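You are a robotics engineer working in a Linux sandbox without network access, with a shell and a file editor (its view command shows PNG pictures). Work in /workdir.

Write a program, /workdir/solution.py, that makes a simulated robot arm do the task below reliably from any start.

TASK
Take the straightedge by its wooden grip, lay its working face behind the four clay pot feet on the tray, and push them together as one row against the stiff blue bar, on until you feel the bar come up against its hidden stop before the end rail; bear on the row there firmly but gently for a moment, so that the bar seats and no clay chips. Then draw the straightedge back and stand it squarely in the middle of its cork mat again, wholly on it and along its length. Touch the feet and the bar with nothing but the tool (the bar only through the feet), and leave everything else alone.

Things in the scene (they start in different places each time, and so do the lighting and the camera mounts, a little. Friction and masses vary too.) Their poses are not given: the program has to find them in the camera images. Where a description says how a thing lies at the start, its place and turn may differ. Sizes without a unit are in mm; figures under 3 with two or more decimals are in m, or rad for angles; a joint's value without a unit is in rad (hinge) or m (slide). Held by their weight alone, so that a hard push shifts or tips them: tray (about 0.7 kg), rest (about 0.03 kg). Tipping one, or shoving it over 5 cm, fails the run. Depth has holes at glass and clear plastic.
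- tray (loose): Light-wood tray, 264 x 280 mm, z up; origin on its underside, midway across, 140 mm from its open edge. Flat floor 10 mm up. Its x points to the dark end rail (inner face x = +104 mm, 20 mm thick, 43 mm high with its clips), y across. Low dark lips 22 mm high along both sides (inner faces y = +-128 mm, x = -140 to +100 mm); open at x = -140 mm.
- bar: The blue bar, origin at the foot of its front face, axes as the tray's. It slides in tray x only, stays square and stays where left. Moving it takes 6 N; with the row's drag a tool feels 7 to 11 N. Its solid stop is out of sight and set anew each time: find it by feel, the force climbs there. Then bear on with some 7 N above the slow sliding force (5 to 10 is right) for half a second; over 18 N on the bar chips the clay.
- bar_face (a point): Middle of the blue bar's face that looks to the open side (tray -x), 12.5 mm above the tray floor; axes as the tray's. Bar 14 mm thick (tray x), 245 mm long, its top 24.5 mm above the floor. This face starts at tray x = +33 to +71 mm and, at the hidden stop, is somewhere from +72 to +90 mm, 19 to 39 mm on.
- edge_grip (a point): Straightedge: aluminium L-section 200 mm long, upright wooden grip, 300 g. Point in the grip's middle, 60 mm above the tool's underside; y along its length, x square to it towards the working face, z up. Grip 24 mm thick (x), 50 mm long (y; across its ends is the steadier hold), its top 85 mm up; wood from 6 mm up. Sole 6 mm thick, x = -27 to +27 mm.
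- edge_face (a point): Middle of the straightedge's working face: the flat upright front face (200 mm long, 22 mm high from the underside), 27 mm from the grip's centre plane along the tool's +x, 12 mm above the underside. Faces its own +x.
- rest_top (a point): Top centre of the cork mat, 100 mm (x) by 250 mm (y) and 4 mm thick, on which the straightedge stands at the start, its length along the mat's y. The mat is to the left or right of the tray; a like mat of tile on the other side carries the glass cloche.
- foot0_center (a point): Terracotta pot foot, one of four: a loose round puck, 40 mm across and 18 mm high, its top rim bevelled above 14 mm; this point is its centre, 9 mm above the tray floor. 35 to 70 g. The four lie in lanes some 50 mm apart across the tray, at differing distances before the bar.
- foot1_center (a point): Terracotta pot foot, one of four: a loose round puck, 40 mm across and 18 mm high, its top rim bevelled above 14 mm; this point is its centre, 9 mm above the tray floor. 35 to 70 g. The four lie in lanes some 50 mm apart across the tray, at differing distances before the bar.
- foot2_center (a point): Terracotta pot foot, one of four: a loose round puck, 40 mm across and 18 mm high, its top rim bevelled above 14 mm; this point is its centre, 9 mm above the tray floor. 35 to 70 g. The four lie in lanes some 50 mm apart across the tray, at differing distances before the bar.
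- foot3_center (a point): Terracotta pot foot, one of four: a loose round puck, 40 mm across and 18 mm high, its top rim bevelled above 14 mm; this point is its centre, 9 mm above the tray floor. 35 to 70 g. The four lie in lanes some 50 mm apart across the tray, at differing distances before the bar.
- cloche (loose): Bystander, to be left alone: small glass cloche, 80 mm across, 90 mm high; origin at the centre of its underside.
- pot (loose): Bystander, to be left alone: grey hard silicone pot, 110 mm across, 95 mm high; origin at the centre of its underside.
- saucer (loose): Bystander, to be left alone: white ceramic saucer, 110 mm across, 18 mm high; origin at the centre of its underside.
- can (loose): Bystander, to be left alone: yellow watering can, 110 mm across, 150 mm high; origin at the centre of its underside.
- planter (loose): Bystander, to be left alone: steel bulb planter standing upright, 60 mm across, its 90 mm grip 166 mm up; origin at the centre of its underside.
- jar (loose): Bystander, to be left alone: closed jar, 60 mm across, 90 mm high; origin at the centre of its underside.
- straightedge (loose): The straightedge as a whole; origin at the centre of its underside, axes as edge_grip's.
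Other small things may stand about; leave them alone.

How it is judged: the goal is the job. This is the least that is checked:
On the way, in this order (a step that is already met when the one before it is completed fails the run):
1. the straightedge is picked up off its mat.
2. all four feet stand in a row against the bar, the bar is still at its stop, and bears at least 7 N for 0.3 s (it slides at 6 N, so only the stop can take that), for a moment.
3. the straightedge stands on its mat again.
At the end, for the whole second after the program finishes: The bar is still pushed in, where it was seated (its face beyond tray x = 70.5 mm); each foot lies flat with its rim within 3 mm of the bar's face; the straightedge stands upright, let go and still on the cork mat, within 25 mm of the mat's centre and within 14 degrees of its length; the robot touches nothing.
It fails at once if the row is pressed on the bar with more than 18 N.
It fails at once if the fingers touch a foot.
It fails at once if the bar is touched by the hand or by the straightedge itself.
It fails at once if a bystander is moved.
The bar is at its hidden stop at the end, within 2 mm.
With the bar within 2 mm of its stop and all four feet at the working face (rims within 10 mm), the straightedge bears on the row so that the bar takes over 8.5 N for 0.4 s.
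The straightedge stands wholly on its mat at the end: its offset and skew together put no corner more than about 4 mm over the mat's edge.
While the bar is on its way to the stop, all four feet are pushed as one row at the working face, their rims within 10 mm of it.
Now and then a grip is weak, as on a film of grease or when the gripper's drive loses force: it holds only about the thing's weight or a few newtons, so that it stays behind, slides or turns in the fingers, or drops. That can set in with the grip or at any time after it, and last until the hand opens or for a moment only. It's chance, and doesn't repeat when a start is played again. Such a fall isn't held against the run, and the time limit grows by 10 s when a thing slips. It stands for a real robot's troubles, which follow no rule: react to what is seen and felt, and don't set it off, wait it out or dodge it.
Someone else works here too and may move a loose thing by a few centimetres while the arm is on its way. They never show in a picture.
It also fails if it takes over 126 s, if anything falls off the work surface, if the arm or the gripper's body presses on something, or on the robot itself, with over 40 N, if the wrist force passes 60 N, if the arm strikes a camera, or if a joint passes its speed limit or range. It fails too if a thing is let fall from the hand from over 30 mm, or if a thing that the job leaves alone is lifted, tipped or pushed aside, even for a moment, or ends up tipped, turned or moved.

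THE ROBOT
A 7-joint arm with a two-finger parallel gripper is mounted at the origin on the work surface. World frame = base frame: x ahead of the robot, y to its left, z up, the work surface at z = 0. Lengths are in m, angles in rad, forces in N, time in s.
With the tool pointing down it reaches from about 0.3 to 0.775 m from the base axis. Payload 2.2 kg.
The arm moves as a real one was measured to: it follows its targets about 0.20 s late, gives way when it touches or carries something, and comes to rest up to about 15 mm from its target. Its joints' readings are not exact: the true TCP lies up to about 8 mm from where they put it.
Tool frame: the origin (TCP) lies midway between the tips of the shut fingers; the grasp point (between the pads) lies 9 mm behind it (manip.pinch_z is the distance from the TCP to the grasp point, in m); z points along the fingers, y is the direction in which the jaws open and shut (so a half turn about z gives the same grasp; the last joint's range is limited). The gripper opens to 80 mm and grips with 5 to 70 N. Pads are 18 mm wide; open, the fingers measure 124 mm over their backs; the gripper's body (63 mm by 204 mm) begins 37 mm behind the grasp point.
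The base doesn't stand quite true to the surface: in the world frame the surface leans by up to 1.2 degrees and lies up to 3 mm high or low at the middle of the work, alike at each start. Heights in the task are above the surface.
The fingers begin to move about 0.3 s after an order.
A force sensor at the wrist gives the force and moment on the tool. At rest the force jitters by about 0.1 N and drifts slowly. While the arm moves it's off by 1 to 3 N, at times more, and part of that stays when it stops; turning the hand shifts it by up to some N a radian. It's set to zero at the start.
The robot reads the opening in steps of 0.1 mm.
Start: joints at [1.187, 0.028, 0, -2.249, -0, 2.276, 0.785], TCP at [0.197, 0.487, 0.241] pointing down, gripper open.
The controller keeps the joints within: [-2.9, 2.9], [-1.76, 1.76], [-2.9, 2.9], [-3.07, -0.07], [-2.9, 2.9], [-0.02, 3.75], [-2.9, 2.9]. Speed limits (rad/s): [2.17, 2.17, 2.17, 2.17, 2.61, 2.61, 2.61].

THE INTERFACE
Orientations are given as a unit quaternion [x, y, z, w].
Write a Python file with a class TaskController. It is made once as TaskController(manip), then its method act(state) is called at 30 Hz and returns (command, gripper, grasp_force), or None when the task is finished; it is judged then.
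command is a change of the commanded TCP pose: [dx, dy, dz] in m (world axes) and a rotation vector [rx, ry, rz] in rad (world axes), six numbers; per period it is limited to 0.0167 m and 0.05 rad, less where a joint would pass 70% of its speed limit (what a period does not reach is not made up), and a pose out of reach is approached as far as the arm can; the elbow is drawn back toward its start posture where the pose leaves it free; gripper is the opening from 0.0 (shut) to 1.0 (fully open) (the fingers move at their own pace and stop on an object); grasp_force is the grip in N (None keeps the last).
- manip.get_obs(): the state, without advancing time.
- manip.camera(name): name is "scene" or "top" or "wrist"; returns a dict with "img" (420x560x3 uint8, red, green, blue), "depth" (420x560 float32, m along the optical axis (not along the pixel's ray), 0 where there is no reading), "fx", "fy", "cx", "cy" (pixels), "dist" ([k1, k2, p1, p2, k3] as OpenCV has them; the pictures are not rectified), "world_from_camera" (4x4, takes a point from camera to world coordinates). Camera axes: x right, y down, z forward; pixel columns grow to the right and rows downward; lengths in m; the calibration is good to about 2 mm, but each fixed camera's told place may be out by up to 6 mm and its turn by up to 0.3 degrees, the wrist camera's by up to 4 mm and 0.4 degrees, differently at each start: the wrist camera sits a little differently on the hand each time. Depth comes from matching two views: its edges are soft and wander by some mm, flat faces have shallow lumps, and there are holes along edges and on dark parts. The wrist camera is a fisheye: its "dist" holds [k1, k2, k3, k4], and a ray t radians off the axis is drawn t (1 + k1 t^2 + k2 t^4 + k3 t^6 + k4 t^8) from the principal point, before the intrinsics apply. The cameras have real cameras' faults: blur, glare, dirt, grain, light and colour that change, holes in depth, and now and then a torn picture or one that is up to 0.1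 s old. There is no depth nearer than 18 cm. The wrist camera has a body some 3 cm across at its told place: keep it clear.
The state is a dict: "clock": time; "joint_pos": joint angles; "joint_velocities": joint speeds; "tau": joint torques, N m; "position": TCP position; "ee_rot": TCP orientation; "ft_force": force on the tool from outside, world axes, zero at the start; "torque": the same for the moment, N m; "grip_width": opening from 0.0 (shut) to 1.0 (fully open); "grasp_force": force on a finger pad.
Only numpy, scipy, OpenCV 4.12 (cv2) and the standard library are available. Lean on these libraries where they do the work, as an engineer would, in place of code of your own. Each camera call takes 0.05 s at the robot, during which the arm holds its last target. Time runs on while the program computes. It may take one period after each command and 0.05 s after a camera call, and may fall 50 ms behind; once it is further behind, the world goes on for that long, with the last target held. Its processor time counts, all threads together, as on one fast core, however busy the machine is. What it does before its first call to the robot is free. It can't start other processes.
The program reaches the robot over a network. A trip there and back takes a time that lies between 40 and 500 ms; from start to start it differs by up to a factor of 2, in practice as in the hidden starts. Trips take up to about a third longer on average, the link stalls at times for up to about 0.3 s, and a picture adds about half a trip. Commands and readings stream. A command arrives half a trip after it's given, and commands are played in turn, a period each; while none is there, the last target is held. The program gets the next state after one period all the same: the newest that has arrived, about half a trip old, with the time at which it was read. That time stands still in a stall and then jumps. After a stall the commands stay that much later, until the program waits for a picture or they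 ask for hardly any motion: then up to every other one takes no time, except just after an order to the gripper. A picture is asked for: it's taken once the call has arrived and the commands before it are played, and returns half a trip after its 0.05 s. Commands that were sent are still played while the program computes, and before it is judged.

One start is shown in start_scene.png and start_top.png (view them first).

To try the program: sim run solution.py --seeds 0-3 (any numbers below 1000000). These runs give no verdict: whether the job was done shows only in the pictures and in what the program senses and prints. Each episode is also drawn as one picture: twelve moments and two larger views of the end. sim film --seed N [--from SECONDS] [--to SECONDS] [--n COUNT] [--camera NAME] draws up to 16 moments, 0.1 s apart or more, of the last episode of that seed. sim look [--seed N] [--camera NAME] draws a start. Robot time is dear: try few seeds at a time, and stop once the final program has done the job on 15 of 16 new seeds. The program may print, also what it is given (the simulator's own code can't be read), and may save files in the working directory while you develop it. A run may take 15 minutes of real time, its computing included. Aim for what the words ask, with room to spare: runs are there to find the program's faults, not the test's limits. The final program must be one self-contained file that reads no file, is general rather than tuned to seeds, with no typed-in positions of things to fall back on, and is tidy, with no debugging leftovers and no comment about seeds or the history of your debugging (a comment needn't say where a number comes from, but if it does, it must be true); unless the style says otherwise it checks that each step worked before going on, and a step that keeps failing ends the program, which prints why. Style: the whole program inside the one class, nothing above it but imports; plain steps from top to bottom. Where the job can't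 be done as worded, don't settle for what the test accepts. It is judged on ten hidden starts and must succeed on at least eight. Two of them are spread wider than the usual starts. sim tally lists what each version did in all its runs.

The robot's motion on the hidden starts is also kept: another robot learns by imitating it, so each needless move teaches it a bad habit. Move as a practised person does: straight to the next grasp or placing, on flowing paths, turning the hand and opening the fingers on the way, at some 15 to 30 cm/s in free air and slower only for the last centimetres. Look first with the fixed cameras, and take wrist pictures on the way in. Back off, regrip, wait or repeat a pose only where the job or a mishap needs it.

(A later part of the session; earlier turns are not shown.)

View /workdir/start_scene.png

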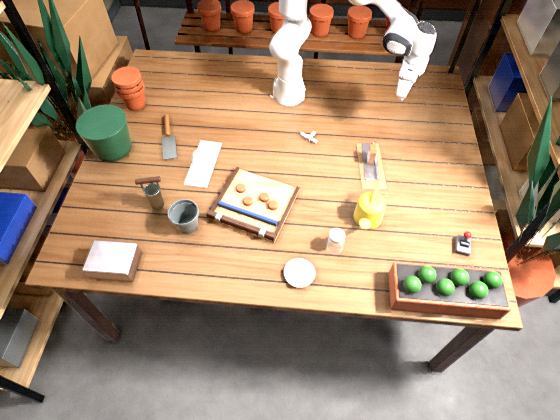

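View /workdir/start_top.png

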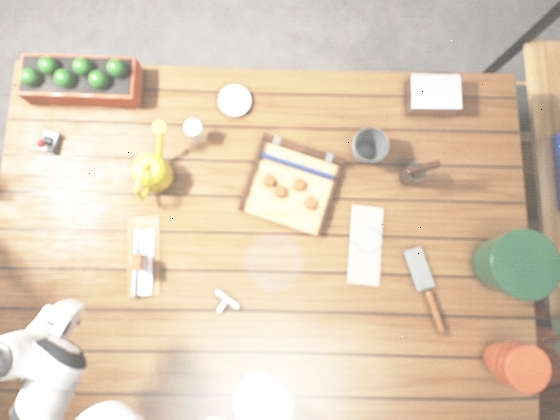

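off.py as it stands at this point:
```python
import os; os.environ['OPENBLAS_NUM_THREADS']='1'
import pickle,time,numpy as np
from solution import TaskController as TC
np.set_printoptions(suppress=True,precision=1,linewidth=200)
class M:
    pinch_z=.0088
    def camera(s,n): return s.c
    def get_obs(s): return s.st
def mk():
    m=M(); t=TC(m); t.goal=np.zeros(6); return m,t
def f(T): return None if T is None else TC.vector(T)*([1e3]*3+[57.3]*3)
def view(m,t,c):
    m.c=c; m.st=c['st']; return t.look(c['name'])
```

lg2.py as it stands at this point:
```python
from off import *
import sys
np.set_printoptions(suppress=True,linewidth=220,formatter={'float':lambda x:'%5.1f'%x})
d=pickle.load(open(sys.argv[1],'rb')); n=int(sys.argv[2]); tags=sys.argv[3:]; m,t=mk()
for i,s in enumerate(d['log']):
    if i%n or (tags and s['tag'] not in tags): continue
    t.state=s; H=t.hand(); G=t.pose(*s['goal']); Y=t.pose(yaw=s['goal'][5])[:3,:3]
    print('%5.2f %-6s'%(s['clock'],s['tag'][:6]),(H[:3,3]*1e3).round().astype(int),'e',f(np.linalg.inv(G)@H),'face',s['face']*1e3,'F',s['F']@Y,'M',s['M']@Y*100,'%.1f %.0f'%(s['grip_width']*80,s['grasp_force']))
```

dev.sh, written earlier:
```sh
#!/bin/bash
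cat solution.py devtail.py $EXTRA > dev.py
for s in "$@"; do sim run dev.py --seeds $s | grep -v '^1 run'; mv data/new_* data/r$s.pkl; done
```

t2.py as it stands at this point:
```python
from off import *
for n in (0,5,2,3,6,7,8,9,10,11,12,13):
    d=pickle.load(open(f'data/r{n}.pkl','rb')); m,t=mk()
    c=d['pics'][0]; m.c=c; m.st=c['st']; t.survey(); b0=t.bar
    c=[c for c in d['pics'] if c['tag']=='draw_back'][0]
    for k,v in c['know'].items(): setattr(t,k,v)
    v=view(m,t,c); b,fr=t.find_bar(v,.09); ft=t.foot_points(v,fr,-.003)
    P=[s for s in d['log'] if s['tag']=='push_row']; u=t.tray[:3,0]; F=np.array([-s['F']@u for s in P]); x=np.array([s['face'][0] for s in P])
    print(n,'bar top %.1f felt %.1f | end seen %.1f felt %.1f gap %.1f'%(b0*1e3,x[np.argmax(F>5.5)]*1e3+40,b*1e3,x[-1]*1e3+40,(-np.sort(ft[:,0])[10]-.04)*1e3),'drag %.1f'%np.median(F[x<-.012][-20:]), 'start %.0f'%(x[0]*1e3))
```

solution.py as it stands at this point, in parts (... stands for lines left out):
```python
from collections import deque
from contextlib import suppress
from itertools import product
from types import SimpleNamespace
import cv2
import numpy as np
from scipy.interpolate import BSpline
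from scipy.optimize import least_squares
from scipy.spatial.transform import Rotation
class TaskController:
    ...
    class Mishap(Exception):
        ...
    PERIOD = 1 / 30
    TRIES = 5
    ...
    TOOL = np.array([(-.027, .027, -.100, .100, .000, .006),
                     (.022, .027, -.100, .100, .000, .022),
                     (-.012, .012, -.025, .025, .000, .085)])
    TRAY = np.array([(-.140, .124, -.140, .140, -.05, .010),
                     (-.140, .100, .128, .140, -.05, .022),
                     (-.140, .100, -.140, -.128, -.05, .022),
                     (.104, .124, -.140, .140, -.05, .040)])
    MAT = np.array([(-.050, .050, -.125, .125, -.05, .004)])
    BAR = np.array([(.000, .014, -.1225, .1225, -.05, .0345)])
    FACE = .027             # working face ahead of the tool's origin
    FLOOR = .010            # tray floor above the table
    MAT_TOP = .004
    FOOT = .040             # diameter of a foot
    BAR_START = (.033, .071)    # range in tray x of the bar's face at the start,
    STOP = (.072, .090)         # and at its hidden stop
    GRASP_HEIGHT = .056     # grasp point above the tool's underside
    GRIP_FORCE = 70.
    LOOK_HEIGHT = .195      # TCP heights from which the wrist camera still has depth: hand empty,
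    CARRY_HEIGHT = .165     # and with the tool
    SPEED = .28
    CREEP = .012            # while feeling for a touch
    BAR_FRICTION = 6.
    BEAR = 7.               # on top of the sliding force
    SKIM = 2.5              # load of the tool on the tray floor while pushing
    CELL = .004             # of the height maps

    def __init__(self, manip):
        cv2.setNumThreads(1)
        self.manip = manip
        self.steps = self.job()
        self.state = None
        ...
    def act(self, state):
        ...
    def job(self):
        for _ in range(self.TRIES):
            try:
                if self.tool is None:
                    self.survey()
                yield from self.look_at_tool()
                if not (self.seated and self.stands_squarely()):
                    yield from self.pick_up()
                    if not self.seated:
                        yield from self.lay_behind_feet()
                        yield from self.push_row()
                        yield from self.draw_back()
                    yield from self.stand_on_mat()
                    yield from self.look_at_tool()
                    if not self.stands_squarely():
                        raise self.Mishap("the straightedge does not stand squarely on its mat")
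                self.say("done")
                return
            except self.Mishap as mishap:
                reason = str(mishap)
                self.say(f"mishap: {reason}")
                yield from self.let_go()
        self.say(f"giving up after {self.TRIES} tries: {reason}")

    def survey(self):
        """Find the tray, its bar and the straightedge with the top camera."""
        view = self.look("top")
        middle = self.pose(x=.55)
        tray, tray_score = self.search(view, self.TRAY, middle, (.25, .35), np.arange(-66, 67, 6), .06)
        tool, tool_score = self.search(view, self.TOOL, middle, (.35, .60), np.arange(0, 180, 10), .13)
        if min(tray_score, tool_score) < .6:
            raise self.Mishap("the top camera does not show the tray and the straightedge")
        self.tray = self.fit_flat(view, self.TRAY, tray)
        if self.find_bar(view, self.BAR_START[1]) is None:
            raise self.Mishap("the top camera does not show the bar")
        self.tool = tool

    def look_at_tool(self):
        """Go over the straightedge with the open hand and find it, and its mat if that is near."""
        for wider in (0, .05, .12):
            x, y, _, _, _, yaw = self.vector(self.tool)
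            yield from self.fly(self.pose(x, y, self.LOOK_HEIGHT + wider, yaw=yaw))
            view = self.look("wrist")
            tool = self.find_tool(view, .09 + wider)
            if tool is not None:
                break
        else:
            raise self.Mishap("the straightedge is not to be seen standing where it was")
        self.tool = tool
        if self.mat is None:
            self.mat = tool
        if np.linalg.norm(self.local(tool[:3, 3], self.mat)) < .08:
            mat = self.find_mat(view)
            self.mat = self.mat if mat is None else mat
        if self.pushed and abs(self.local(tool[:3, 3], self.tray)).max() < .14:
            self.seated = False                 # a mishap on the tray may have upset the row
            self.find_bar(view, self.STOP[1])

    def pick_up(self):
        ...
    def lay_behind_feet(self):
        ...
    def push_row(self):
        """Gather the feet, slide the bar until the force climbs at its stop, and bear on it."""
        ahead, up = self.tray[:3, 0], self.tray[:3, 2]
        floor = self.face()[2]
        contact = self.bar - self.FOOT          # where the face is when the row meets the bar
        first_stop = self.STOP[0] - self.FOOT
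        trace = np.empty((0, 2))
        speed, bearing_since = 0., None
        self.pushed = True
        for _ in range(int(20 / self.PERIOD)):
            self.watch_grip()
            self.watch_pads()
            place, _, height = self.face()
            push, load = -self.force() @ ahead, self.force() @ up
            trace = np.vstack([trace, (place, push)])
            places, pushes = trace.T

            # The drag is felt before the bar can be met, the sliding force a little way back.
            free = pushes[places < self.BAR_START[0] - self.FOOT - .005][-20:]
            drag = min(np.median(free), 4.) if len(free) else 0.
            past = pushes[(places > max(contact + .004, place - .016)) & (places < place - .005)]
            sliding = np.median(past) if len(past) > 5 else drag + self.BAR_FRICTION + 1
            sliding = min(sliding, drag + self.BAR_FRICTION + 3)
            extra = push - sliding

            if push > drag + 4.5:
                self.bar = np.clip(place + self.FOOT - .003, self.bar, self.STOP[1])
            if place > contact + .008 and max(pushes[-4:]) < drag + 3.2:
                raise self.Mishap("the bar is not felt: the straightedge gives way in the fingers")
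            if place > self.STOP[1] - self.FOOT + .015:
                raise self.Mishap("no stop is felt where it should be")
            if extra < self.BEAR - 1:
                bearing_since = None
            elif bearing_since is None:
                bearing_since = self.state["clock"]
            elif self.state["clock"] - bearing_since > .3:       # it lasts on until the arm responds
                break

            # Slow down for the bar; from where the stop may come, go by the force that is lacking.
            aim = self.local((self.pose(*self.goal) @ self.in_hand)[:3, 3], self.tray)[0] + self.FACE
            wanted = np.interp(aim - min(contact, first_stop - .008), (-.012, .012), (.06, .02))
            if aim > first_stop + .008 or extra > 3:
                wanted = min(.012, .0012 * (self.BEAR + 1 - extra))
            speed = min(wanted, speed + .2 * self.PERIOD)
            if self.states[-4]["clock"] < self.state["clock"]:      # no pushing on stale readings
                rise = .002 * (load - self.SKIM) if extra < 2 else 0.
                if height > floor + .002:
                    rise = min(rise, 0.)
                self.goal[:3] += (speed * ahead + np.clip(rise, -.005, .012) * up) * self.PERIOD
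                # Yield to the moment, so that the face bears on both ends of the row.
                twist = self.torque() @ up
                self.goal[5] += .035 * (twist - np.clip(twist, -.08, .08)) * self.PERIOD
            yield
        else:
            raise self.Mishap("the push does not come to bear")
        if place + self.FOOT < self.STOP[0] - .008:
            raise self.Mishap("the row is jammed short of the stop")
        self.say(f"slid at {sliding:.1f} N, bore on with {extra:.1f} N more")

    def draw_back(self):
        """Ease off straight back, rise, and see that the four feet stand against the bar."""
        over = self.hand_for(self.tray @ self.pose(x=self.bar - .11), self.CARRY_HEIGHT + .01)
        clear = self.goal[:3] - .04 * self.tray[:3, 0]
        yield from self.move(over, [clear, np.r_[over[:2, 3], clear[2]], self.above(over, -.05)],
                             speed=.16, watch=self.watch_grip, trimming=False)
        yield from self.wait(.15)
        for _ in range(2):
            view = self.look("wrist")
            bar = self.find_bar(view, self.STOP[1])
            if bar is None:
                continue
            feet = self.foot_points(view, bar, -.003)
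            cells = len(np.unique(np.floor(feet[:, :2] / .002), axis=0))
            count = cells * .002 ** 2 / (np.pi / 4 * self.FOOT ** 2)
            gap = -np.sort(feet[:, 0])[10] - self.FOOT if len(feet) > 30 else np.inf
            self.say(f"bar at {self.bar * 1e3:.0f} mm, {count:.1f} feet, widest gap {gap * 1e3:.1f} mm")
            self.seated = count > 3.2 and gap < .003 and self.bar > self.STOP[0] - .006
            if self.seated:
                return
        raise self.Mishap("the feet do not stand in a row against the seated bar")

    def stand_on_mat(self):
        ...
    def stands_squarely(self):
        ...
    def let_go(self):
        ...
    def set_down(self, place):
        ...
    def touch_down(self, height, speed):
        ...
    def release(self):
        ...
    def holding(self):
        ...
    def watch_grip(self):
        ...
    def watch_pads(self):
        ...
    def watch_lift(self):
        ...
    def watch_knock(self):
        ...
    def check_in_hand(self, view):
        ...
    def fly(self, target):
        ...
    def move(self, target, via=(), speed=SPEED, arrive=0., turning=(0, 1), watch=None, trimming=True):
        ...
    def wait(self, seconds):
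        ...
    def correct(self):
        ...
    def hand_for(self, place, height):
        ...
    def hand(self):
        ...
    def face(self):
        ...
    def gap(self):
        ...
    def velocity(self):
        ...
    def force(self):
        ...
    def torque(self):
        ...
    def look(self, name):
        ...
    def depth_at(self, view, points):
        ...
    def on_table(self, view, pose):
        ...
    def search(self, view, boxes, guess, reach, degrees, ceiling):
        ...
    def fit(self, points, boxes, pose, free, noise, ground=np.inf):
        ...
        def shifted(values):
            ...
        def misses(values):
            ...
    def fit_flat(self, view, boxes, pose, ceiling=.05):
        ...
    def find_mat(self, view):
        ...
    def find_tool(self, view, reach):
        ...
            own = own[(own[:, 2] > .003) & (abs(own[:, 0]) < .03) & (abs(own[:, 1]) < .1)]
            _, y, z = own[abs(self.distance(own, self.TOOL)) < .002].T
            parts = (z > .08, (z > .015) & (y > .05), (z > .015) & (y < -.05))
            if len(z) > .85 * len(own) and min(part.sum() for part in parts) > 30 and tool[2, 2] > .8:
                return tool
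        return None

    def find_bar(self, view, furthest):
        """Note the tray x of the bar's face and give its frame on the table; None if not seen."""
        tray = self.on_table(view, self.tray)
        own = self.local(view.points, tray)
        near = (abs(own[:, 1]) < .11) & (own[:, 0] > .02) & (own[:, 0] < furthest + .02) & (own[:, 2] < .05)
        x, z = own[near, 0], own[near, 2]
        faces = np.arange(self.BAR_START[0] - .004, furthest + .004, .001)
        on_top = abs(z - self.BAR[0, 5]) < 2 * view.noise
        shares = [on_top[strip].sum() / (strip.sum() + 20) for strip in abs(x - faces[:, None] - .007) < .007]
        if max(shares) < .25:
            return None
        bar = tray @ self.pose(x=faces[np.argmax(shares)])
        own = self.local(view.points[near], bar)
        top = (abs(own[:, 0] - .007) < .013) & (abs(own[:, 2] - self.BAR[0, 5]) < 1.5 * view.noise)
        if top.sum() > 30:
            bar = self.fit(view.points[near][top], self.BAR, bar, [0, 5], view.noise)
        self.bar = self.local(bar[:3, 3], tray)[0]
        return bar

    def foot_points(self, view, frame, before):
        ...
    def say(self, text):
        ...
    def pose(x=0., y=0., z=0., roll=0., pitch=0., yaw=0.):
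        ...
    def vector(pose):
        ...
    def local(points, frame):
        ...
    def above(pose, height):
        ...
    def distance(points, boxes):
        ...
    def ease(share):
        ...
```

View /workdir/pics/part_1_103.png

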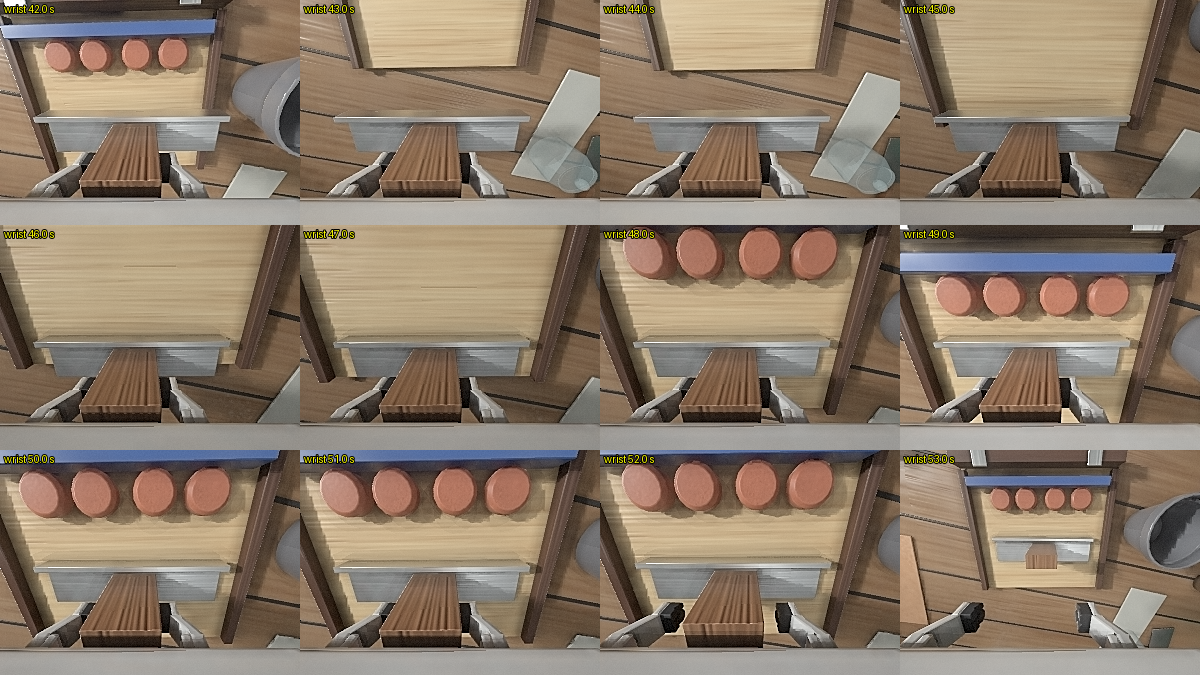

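```bash
cd /workdir; python3 - <<'E'
s=open('solution.py').read()
def rep(a,b):
    global s
    assert s.count(a)==1,(s.count(a),a); s=s.replace(a,b)
rep("    SKIM = 2.5              # load of the tool on the tray floor while pushing\n","    SKIM = 4.               # load of the tool on the tray floor while pushing\n    PRESS = .009            # the arm is sprung down this much more to hold the tray while bearing\n")
rep("speed, bearing_since = 0., None","speed, pressed, bearing_since = 0., 0., None")
rep("""            elif self.state["clock"] - bearing_since > .3:       # it lasts on until the arm responds
                break
""","""            elif self.state["clock"] - bearing_since > .3:      # it lasts on until the arm responds
                break
            if place > first_stop + .003 and pushes[places > place - .006].min() > sliding + 3:
                self.say("the bar is at its stop, but the tray gives way: bearing no harder")
                break
""")
rep("""                rise = .002 * (load - self.SKIM) if extra < 2 else 0.
                if height > floor + .002:
                    rise = min(rise, 0.)
                self.goal[:3] += (speed * ahead + np.clip(rise, -.005, .012) * up) * self.PERIOD
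""","""                if extra < 2:
                    rise = np.clip(.002 * (load - self.SKIM), -.005, .012 if height < floor + .002 else 0.)
                else:
                    rise = -.015 if pressed < self.PRESS else 0.
                    pressed -= rise * self.PERIOD
                self.goal[:3] += (speed * ahead + rise * up) * self.PERIOD
""")
rep("self.find_bar(view, self.BAR_START[1])","self.find_bar(view, self.BAR_START[1], .25)")
s=s.replace("self.find_bar(view, self.STOP[1])","self.find_bar(view, self.STOP[1] + .01, .6)")
rep("def find_bar(self, view, furthest):","def find_bar(self, view, furthest, least_share):")
rep("max(shares) < .25","max(shares) < least_share")
open('solution.py','w').write(s)
E
cat > t4.py <<'E'
from off import *
for n in (0,5,2,3,6,7,8,9,10,11,12,13,14,15,16,103):
    d=pickle.load(open(f'data/r{n}.pkl','rb')); m,t=mk(); o=[]
    for c in d['pics']:
        if c['tag']=='draw_back' or (c['tag']=='look_at_tool' and n in(14,15,16)):
            for k,v in c['know'].items(): setattr(t,k,v)
            v=view(m,t,c); T=t.tray
            for sh in (0,.01):
                t.tray=T@t.pose(x=-sh); b=t.find_bar(v,.10,.6)
                if b is None: o.append('-'); continue
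                own=t.local(v.points,b); k=(abs(own[:,1])<.11)&(abs(own[:,0]-.007)<.007); ft=t.foot_points(v,b,-.003)
                o.append('%.0f(%.2f,%.1f)'%((t.bar-sh)*1e3,(abs(own[k,2]-.0345)<.003).sum()/(k.sum()+20),(-np.sort(ft[:,0])[10]-.04)*1e3))
    print(n,*o)
E
python3 t4.py; ./dev.sh 103 1; python3 lg2.py data/r103.pkl 5 push_row draw_back| cut -c1-170 | tail -42;  python3 lg2.py data/r1.pkl 5 push_row draw_back| cut -c1-170 | tail -42
```

```text
0 75(0.97,-1.4) 75(0.97,-1.4)
5 77(0.95,-2.0) 77(0.95,-2.0)
2 82(0.95,-1.4) 82(0.95,-1.4)
3 91(0.90,-1.1) 91(0.90,-1.1)
6 74(0.95,-1.6) 74(0.95,-1.6)
7 75(0.95,-1.2) 75(0.95,-1.2)
8 75(0.95,-1.8) 75(0.95,-1.8)
9 88(0.94,-0.9) 88(0.94,-0.9)
10 89(0.92,-1.0) 89(0.92,-1.0)
11 78(0.96,-1.7) 78(0.96,-1.7)
12 91(0.91,-1.3) 91(0.91,-1.3)
13 86(0.93,-1.5) 86(0.93,-1.5)
14 - - 69(0.63,71.5) 69(0.63,71.5) 90(0.91,-1.3) 90(0.91,-1.3) 93(0.89,84.5) 93(0.89,84.5) 91(0.90,80.7) 91(0.90,80.7) 90(0.92,-1.5) 90(0.92,-1.5) - -
15 - - 61(0.95,40.0) 61(0.95,40.0) 90(0.91,-1.2) 90(0.91,-1.2) 86(0.58,-1.4) 86(0.58,-1.4)
16 - - - - 80(0.96,46.6) 80(0.96,46.6) 78(0.93,-1.6) 78(0.93,-1.6) - -
103 78(0.96,-1.6) 78(0.96,-1.6)
seed 103: ran (29.99 s, 0.66 s of it while the program computed)
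  peaks (forces smoothed over 0.04 s; joint_speed as a share of its limit): {'wrist_N': 17.37, 'joint_speed': 0.36}
  printed:
     18.1 s  slid at 8.1 N, bore on with 6.3 N more
     20.6 s  bar at 79 mm, 3.7 feet, widest gap -1.2 mm
     28.4 s  straightedge -2, -3 mm and 0.4 deg off the mat's middle
     28.4 s  done
seed 103 drawn, picture: /workdir/pics/film_37_103.png
seed 1: ran (46.14 s, 1.01 s of it while the program computed)
  peaks (forces smoothed over 0.04 s; joint_speed as a share of its limit): {'wrist_N': 18.66, 'joint_speed': 0.57}
  printed:
      7.6 s  mishap: the gripper has lost its force
     16.8 s  mishap: the gripper has lost its force
     35.5 s  slid at 8.7 N, bore on with 7.7 N more
     37.6 s  bar at 77 mm, 3.7 feet, widest gap -1.7 mm
     44.5 s  straightedge 1, 1 mm and 0.1 deg off the mat's middle
     44.5 s  done
seed 1 drawn, picture: /workdir/pics/film_38_1.png
13.10 push_r [ 525 -109   66] e [-41.1  -0.2  13.5   0.3  -0.8   0.7] face [-61.1   0.4  10.0] F [ -1.3   0.5   6.1] M [ 65.3  46.4   7.7] 49.3 70
13.24 push_r [ 533 -108   66] e [-43.1  -0.6  12.7   0.4  -0.9   0.9] face [-53.0   0.2   9.9] F [ -1.6   1.2   5.8] M [ 54.7  50.5   6.6] 49.3 70
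13.43 push_r [ 543 -106   66] e [-42.3  -1.7  12.1   0.4  -1.0   0.8] face [-42.1  -0.9   9.9] F [ -1.5   0.5   5.6] M [  7.1  60.8   0.3] 49.3 70
13.53 push_r [ 549 -106   66] e [-45.8  -2.2  11.7   0.4  -1.1   0.8] face [-36.7  -1.4   9.9] F [ -2.8   0.6   5.4] M [ -5.4  57.3  -0.5] 49.3 70
13.76 push_r [ 562 -103   66] e [-38.7  -3.0  11.2   0.5  -1.1   0.7] face [-22.9  -2.2   9.9] F [ -1.7  -0.2   4.4] M [-14.2  52.8  -0.9] 49.3 70
13.91 push_r [ 571 -101   66] e [-34.7  -3.2  11.3   0.5  -1.1   0.7] face [-14.0  -2.4   9.9] F [ -1.4  -0.1   3.1] M [-22.3  48.3  -2.5] 49.3 70
14.09 push_r [581 -99  66] e [-27.6  -3.2  11.6   0.5  -1.1   0.7] face [ -3.1  -2.5   9.8] F [ -1.9   0.9   3.0] M [-24.2  46.2  -2.7] 49.3 70
14.27 push_r [590 -97  66] e [-21.8  -3.2  11.8   0.5  -1.1   0.7] face [  6.0  -2.4   9.7] F [ -1.4   0.3   3.4] M [-25.0  44.6  -3.3] 49.3 70
14.43 push_r [595 -96  65] e [-20.8  -3.4  11.5   0.6  -0.8   0.5] face [ 10.1  -2.6   9.4] F [ -3.2   1.0   4.9] M [-29.9  91.9 -14.7] 49.3 70
14.58 push_r [595 -96  66] e [-23.6  -3.6  11.1   0.7  -0.3   0.3] face [ 10.2  -2.8   9.3] F [ -6.2   1.2   5.9] M [-27.5 157.1 -21.4] 49.3 70
14.73 push_r [596 -96  66] e [-26.5  -3.6  10.5   0.7   0.0   0.3] face [ 10.4  -2.8   9.3] F [ -7.5   1.4   6.7] M [-28.4 186.6 -19.9] 49.3 70
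14.90 push_r [597 -96  66] e [-28.5  -3.9   9.7   0.8   0.2   0.4] face [ 11.6  -3.1   9.3] F [ -8.4   1.5   6.4] M [-30.6 199.3 -18.3] 49.3 70
15.08 push_r [600 -95  66] e [-27.5  -4.3   9.0   0.8   0.3   0.4] face [ 14.2  -3.4   9.3] F [ -8.3   1.2   6.4] M [-32.9 205.5 -17.0] 49.3 70
15.26 push_r [603 -95  66] e [-26.0  -4.4   8.2   0.8   0.4   0.4] face [ 17.2  -3.5   9.3] F [ -8.9   1.2   6.4] M [-33.6 206.4 -15.7] 49.3 70
15.41 push_r [605 -94  66] e [-24.8  -4.4   7.6   0.8   0.5   0.4] face [ 19.9  -3.5   9.3] F [ -8.7   1.1   5.8] M [-32.2 206.0 -14.7] 49.3 70
15.57 push_r [608 -93  66] e [-23.5  -4.3   6.9   0.8   0.5   0.4] face [ 22.8  -3.4   9.4] F [ -8.9   1.4   5.9] M [-31.5 203.7 -14.2] 49.3 70
15.77 push_r [611 -93  66] e [-22.4  -4.3   6.4   0.8   0.5   0.4] face [ 25.5  -3.3   9.4] F [ -8.1   1.0   5.3] M [-29.6 195.6 -11.9] 49.3 70
15.90 push_r [612 -92  66] e [-22.8  -4.2   6.2   0.8   0.5   0.4] face [ 26.9  -3.3   9.4] F [ -7.9   1.1   4.7] M [-28.1 192.3 -11.1] 49.3 70
16.10 push_r [614 -92  66] e [-22.7  -4.2   6.1   0.9   0.5   0.4] face [ 28.8  -3.2   9.5] F [ -7.9   0.8   4.3] M [-27.1 191.0 -10.7] 49.3 70
16.25 push_r [615 -91  66] e [-23.1  -4.1   6.1   0.9   0.6   0.4] face [ 30.1  -3.1   9.5] F [ -8.0   1.0   4.0] M [-25.9 189.7 -10.4] 49.3 70
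16.43 push_r [617 -91  66] e [-23.2  -4.1   6.1   0.9   0.6   0.4] face [ 31.8  -3.1   9.5] F [ -7.8   0.8   4.0] M [-25.9 189.9 -10.3] 49.3 70
16.57 push_r [618 -91  66] e [-24.1  -4.1   6.1   0.9   0.7   0.4] face [ 32.5  -3.1   9.6] F [ -8.7   0.9   4.7] M [-25.6 209.9  -9.8] 49.3 70
16.77 push_r [618 -91  67] e [-25.3  -4.2   6.1   1.0   1.0   0.4] face [ 32.6  -3.1   9.7] F [ -9.6   1.2   4.6] M [-23.6 231.0  -8.7] 49.3 70
16.90 push_r [618 -91  67] e [-26.4  -4.2   5.9   1.0   1.1   0.4] face [ 32.6  -3.1   9.7] F [-10.7   1.2   5.0] M [-23.0 249.3  -8.3] 49.3 70
17.00 push_r [618 -91  67] e [-27.4  -4.3   8.5   1.0   1.2   0.4] face [ 32.6  -3.2   9.7] F [-11.2   1.3   5.1] M [-22.8 260.2  -8.0] 49.3 70
17.22 push_r [619 -91  67] e [-28.1  -4.3  11.2   1.1   1.5   0.4] face [ 32.7  -3.2   9.8] F [-12.0   1.2   5.5] M [-21.2 286.0  -6.8] 49.3 70
17.42 push_r [619 -91  67] e [-28.7  -4.4  13.9   1.1   1.7   0.4] face [ 32.8  -3.2   9.9] F [-12.7   1.4   5.5] M [-20.1 303.2  -5.4] 49.3 70
17.60 push_r [619 -91  67] e [-29.3  -4.4  15.4   1.1   1.9   0.4] face [ 32.8  -3.2   9.9] F [-13.3   1.7   6.3] M [-18.9 320.4  -4.9] 49.3 70
17.76 push_r [619 -91  67] e [-29.8  -4.4  15.4   1.1   2.0   0.4] face [ 32.8  -3.2   9.8] F [-14.4   2.1   8.1] M [-19.6 348.6  -5.4] 49.3 70
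17.93 push_r [619 -91  67] e [-30.0  -4.4  15.3   1.1   2.1   0.4] face [ 32.8  -3.2   9.7] F [-15.5   2.7   9.7] M [-18.7 370.6  -5.1] 49.3 70
18.09 push_r [620 -91  67] e [-29.5  -4.5  15.2   1.0   2.1   0.5] face [ 33.6  -3.3   9.5] F [-15.0   2.4  10.1] M [-22.7 358.8  -1.6] 49.3 70
18.15 draw_b [621 -90  67] e [-27.2  -4.6  15.1   1.0   2.0   0.5] face [ 34.5  -3.5   9.5] F [-14.3   1.9  10.1] M [-28.2 335.4   3.1] 49.3 70
18.39 draw_b [624 -90  67] e [-11.8  -4.9  14.8   0.9   1.8   0.6] face [ 37.7  -3.9   9.3] F [-13.9   1.9   9.9] M [-29.0 331.1   3.9] 49.3 70
18.55 draw_b [625 -90  67] e [ 12.8  -4.9  14.7   0.9   1.8   0.6] face [ 38.4  -4.0   9.3] F [-13.7   1.8  10.4] M [-28.8 329.3   4.1] 49.3 70
18.76 draw_b [625 -90  67] e [ 38.9  -4.8  13.5   0.9   1.8   0.5] face [ 38.5  -4.0   9.3] F [-13.9   1.9  10.5] M [-27.6 333.9   3.1] 49.3 70
18.93 draw_b [625 -90  67] e [ 50.6  -4.6  -8.4   0.9   1.8   0.5] face [ 38.5  -4.0   9.3] F [-14.1   2.0  10.5] M [-26.2 335.3   2.1] 49.3 70
19.06 draw_b [624 -90  66] e [ 50.7  -4.4 -34.8   0.9   1.8   0.5] face [ 38.1  -3.9   9.0] F [-12.8   1.8  11.5] M [-43.9 300.3   0.6] 49.3 70
19.26 draw_b [622 -91  65] e [ 48.2  -4.3 -62.2   0.4   0.6   0.3] face [ 36.8  -4.3   8.1] F [ -2.8   2.1   9.8] M [ -2.5  53.3  10.3] 49.3 70
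19.38 draw_b [616 -93  65] e [ 41.4  -4.7 -87.6   0.2  -0.2  -0.0] face [ 30.9  -5.2   8.7] F [  3.2   1.5  10.1] M [104.9 -41.7 -15.8] 49.3 70
19.60 draw_b [ 590 -100   67] e [ 14.9  -6.3 -103.0   0.5   0.5  -0.7] face [  3.7  -6.7  10.6] F [ -1.6   0.1   2.0] M [ 17.1   5.0  -3.1] 49.3 70
19.76 draw_b [ 586 -102   84] e [ 10.3  -7.1 -91.3   0.3  -0.0  -0.7] face [ -0.5  -7.7  27.3] F [ -1.1   0.7  -1.2] M [  0.9  12.4   0.3] 49.3 70
19.92 draw_b [ 587 -102  111] e [ 11.6  -6.9 -64.3   0.2  -0.4  -0.7] face [  1.0  -7.6  54.6] F [  0.0   0.1   0.7] M [  3.0   5.2   0.0] 49.3 70
30.35 push_r [585  77  67] e [-42.4   1.5   9.9   0.1  -1.0   0.1] face [-41.5   1.5  10.0] F [ -1.7   0.3   5.0] M [ 51.0  61.7  10.2] 49.3 70
30.52 push_r [595  80  67] e [-39.5   1.3   9.7   0.1  -1.0   0.1] face [-31.2   1.4   9.9] F [ -1.2  -0.1   4.0] M [ 44.7  57.6   9.3] 49.3 70
30.69 push_r [604  83  67] e [-35.3   1.2   9.4   0.2  -0.9   0.1] face [-21.3   1.3   9.8] F [ -1.8   0.2   4.7] M [ 40.9  56.2   8.7] 49.3 70
30.86 push_r [613  85  67] e [-30.2   1.1   9.2   0.2  -0.8   0.1] face [-12.1   1.2   9.6] F [ -2.9  -0.1   4.1] M [ 37.6  61.7   7.5] 49.3 70
31.00 push_r [621  87  67] e [-26.1   1.0   9.1   0.2  -0.8   0.1] face [ -4.7   1.1   9.5] F [ -1.6  -0.6   3.5] M [ 37.7  60.5   7.9] 49.3 70
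31.18 push_r [628  90  67] e [-21.6   0.9   9.1   0.2  -0.8   0.1] face [  3.1   1.0   9.4] F [ -1.8   0.2   3.8] M [ 39.5  61.6   7.9] 49.3 70
31.38 push_r [630  90  67] e [-23.4   0.7   8.4   0.2  -0.1  -0.3] face [  4.2   0.7   8.9] F [ -5.8   0.6   6.1] M [ 50.1 144.7 -15.1] 49.3 70
31.53 push_r [630  90  67] e [-26.1   0.6   7.7   0.3   0.3  -0.4] face [  4.4   0.6   8.9] F [ -7.6   0.6   6.6] M [ 46.9 179.1 -16.4] 49.3 70
31.69 push_r [631  90  67] e [-29.0   0.5   7.0   0.3   0.6  -0.4] face [  4.6   0.6   8.9] F [ -9.2   0.6   6.6] M [ 46.5 214.0 -14.6] 49.3 70
31.87 push_r [632  90  67] e [-30.7   0.2   6.1   0.3   0.9  -0.3] face [  6.1   0.3   8.9] F [ -9.7   0.6   7.0] M [ 42.7 223.8 -13.1] 49.3 70
32.01 push_r [634  91  67] e [-31.5   0.0   5.3   0.3   1.0  -0.3] face [  8.1   0.1   8.9] F [ -9.7   0.8   6.2] M [ 42.3 226.6 -11.6] 49.3 70
32.18 push_r [637  92  67] e [-29.8  -0.1   4.7   0.3   1.0  -0.3] face [ 11.1  -0.0   8.9] F [ -9.6   0.5   5.7] M [ 41.3 226.3 -11.7] 49.3 70
32.35 push_r [640  92  67] e [-28.1  -0.1   4.2   0.3   1.1  -0.3] face [ 14.2  -0.1   8.9] F [ -9.6   0.4   5.5] M [ 39.6 223.7 -11.5] 49.3 70
32.53 push_r [644  93  67] e [-26.0  -0.2   3.8   0.3   1.1  -0.3] face [ 17.7  -0.2   8.9] F [ -9.3   0.6   4.9] M [ 37.0 220.0 -11.3] 49.3 70
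32.69 push_r [646  94  67] e [-25.3  -0.3   3.5   0.3   1.1  -0.3] face [ 20.2  -0.2   8.9] F [ -9.0   0.3   4.5] M [ 36.1 212.5 -11.8] 49.3 70
32.85 push_r [648  95  67] e [-25.2  -0.3   3.3   0.2   1.1  -0.3] face [ 22.1  -0.3   8.9] F [ -8.8   0.6   4.6] M [ 35.3 207.4 -10.9] 49.3 70
33.02 push_r [650  95  67] e [-25.2  -0.4   3.1   0.2   1.1  -0.2] face [ 23.9  -0.4   9.0] F [ -8.7   0.6   4.4] M [ 33.8 204.7 -11.0] 49.3 70
33.20 push_r [651  96  67] e [-25.2  -0.4   3.1   0.2   1.1  -0.2] face [ 25.6  -0.4   9.0] F [ -8.8   0.3   4.0] M [ 33.7 203.8 -11.2] 49.3 70
33.37 push_r [653  96  67] e [-25.2  -0.5   3.0   0.2   1.1  -0.2] face [ 27.3  -0.4   9.0] F [ -8.5   0.2   4.1] M [ 32.6 203.3 -10.7] 49.3 70
33.53 push_r [655  96  67] e [-25.2  -0.5   3.1   0.2   1.1  -0.2] face [ 29.0  -0.5   9.0] F [ -8.7   0.6   3.7] M [ 32.0 203.4 -10.3] 49.3 70
33.71 push_r [656  97  67] e [-25.0  -0.5   3.2   0.2   1.1  -0.2] face [ 30.8  -0.5   9.0] F [ -8.5   0.7   3.7] M [ 31.8 204.0 -10.2] 49.3 70
33.86 push_r [658  97  67] e [-25.2  -0.6   3.4   0.2   1.1  -0.2] face [ 32.4  -0.6   9.0] F [ -8.3   0.6   3.5] M [ 31.7 203.8  -9.7] 49.3 70
33.99 push_r [659  98  67] e [-25.5  -0.6   3.5   0.2   1.1  -0.2] face [ 33.8  -0.6   9.0] F [ -8.5  -0.0   3.7] M [ 31.8 204.9  -9.3] 49.3 70
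34.17 push_r [660  98  67] e [-26.6  -0.7   3.6   0.2   1.4  -0.2] face [ 33.9  -0.6   9.0] F [ -9.9   0.2   4.2] M [ 35.3 239.3  -9.6] 49.3 70
34.37 push_r [660  98  68] e [-27.6  -0.7   4.0   0.2   1.7  -0.2] face [ 33.9  -0.7   9.0] F [-10.9   0.2   4.9] M [ 34.8 259.8  -9.0] 49.3 70
34.52 push_r [660  98  68] e [-28.5  -0.7   6.6   0.2   1.9  -0.2] face [ 33.9  -0.7   9.0] F [-11.7   0.3   5.3] M [ 35.5 281.1  -8.8] 49.3 70
34.68 push_r [660  98  68] e [-29.2  -0.8   9.2   0.3   2.1  -0.2] face [ 34.0  -0.7   9.0] F [-12.5   0.4   5.8] M [ 36.4 299.2  -7.7] 49.3 70
34.82 push_r [660  98  68] e [-29.8  -0.8  11.8   0.3   2.2  -0.2] face [ 34.0  -0.7   9.0] F [-13.1   0.3   5.8] M [ 36.0 314.3  -7.7] 49.3 70
35.03 push_r [660  98  68] e [-30.3  -0.8  12.8   0.3   2.4  -0.2] face [ 34.0  -0.7   8.9] F [-14.2   0.3   7.6] M [ 41.5 340.9  -6.7] 49.3 70
35.20 push_r [661  98  68] e [-30.6  -0.8  12.8   0.3   2.5  -0.2] face [ 34.0  -0.7   8.8] F [-15.2   0.6   9.3] M [ 43.3 365.0  -6.1] 49.3 70
35.37 push_r [661  98  68] e [-30.7  -0.8  12.7   0.3   2.6  -0.2] face [ 34.0  -0.7   8.7] F [-16.1   0.7  10.7] M [ 52.8 385.0  -5.8] 49.3 70
35.53 draw_b [661  98  68] e [-30.0  -0.9  12.7   0.3   2.7  -0.2] face [ 34.0  -0.8   8.7] F [-16.6   0.7  11.7] M [ 58.1 398.5  -5.3] 49.3 70
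35.71 draw_b [661  98  68] e [-20.1  -0.8  12.8   0.3   2.8  -0.3] face [ 34.0  -0.7   8.7] F [-16.9   0.7  11.6] M [ 57.6 404.1  -5.8] 49.3 70
35.87 draw_b [661  98  68] e [  2.8  -0.8  12.7   0.3   2.8  -0.3] face [ 34.0  -0.8   8.7] F [-17.1   0.9  11.7] M [ 56.8 406.9  -5.1] 49.3 70
36.03 draw_b [661  98  68] e [ 29.3  -0.7  12.4   0.3   2.9  -0.3] face [ 33.9  -0.8   8.7] F [-16.9   1.0  11.7] M [ 62.4 401.5  -4.9] 49.3 70
36.20 draw_b [660  98  67] e [ 45.4  -0.9  -5.7   0.3   2.6  -0.3] face [ 33.1  -0.8   8.1] F [-11.7   0.6  12.8] M [ 92.5 268.2   6.9] 49.3 70
36.36 draw_b [657  97  66] e [ 43.9  -0.7 -33.1  -0.0   0.7  -0.4] face [ 32.1  -0.6   8.2] F [ -2.1   0.0  10.0] M [ 99.2  28.9   9.5] 49.3 70
36.49 draw_b [651  95  67] e [ 36.7  -0.7 -58.9  -0.3  -0.8  -0.5] face [ 26.3  -0.8   9.7] F [  3.2  -1.1   9.3] M [ 87.9 -53.5 -22.5] 49.3 70
36.70 draw_b [628  88  72] e [ 12.9  -1.4 -80.0  -0.4   0.2  -0.8] face [  1.8  -1.6  14.3] F [ -2.0  -0.0  -0.3] M [  3.5  23.7  -0.5] 49.3 70
36.85 draw_b [625  87  91] e [ 10.2  -1.5 -79.0  -0.5  -0.4  -0.8] face [ -0.4  -1.8  33.7] F [ -1.1   0.2  -1.5] M [  3.7  16.0   0.0] 49.3 70
37.01 draw_b [626  87 120] e [ 10.9  -1.6 -55.4  -0.6  -0.8  -0.8] face [  0.5  -1.9  62.4] F [ -1.1   0.2   1.3] M [  3.7  11.2   0.0] 49.3 70
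37.17 draw_b [625  87 148] e [ 10.6  -1.4 -27.1  -0.6  -0.9  -0.8] face [  0.2  -1.8  90.8] F [ -0.3   0.3   0.3] M [  4.6  11.5  -0.4] 49.3 70
```

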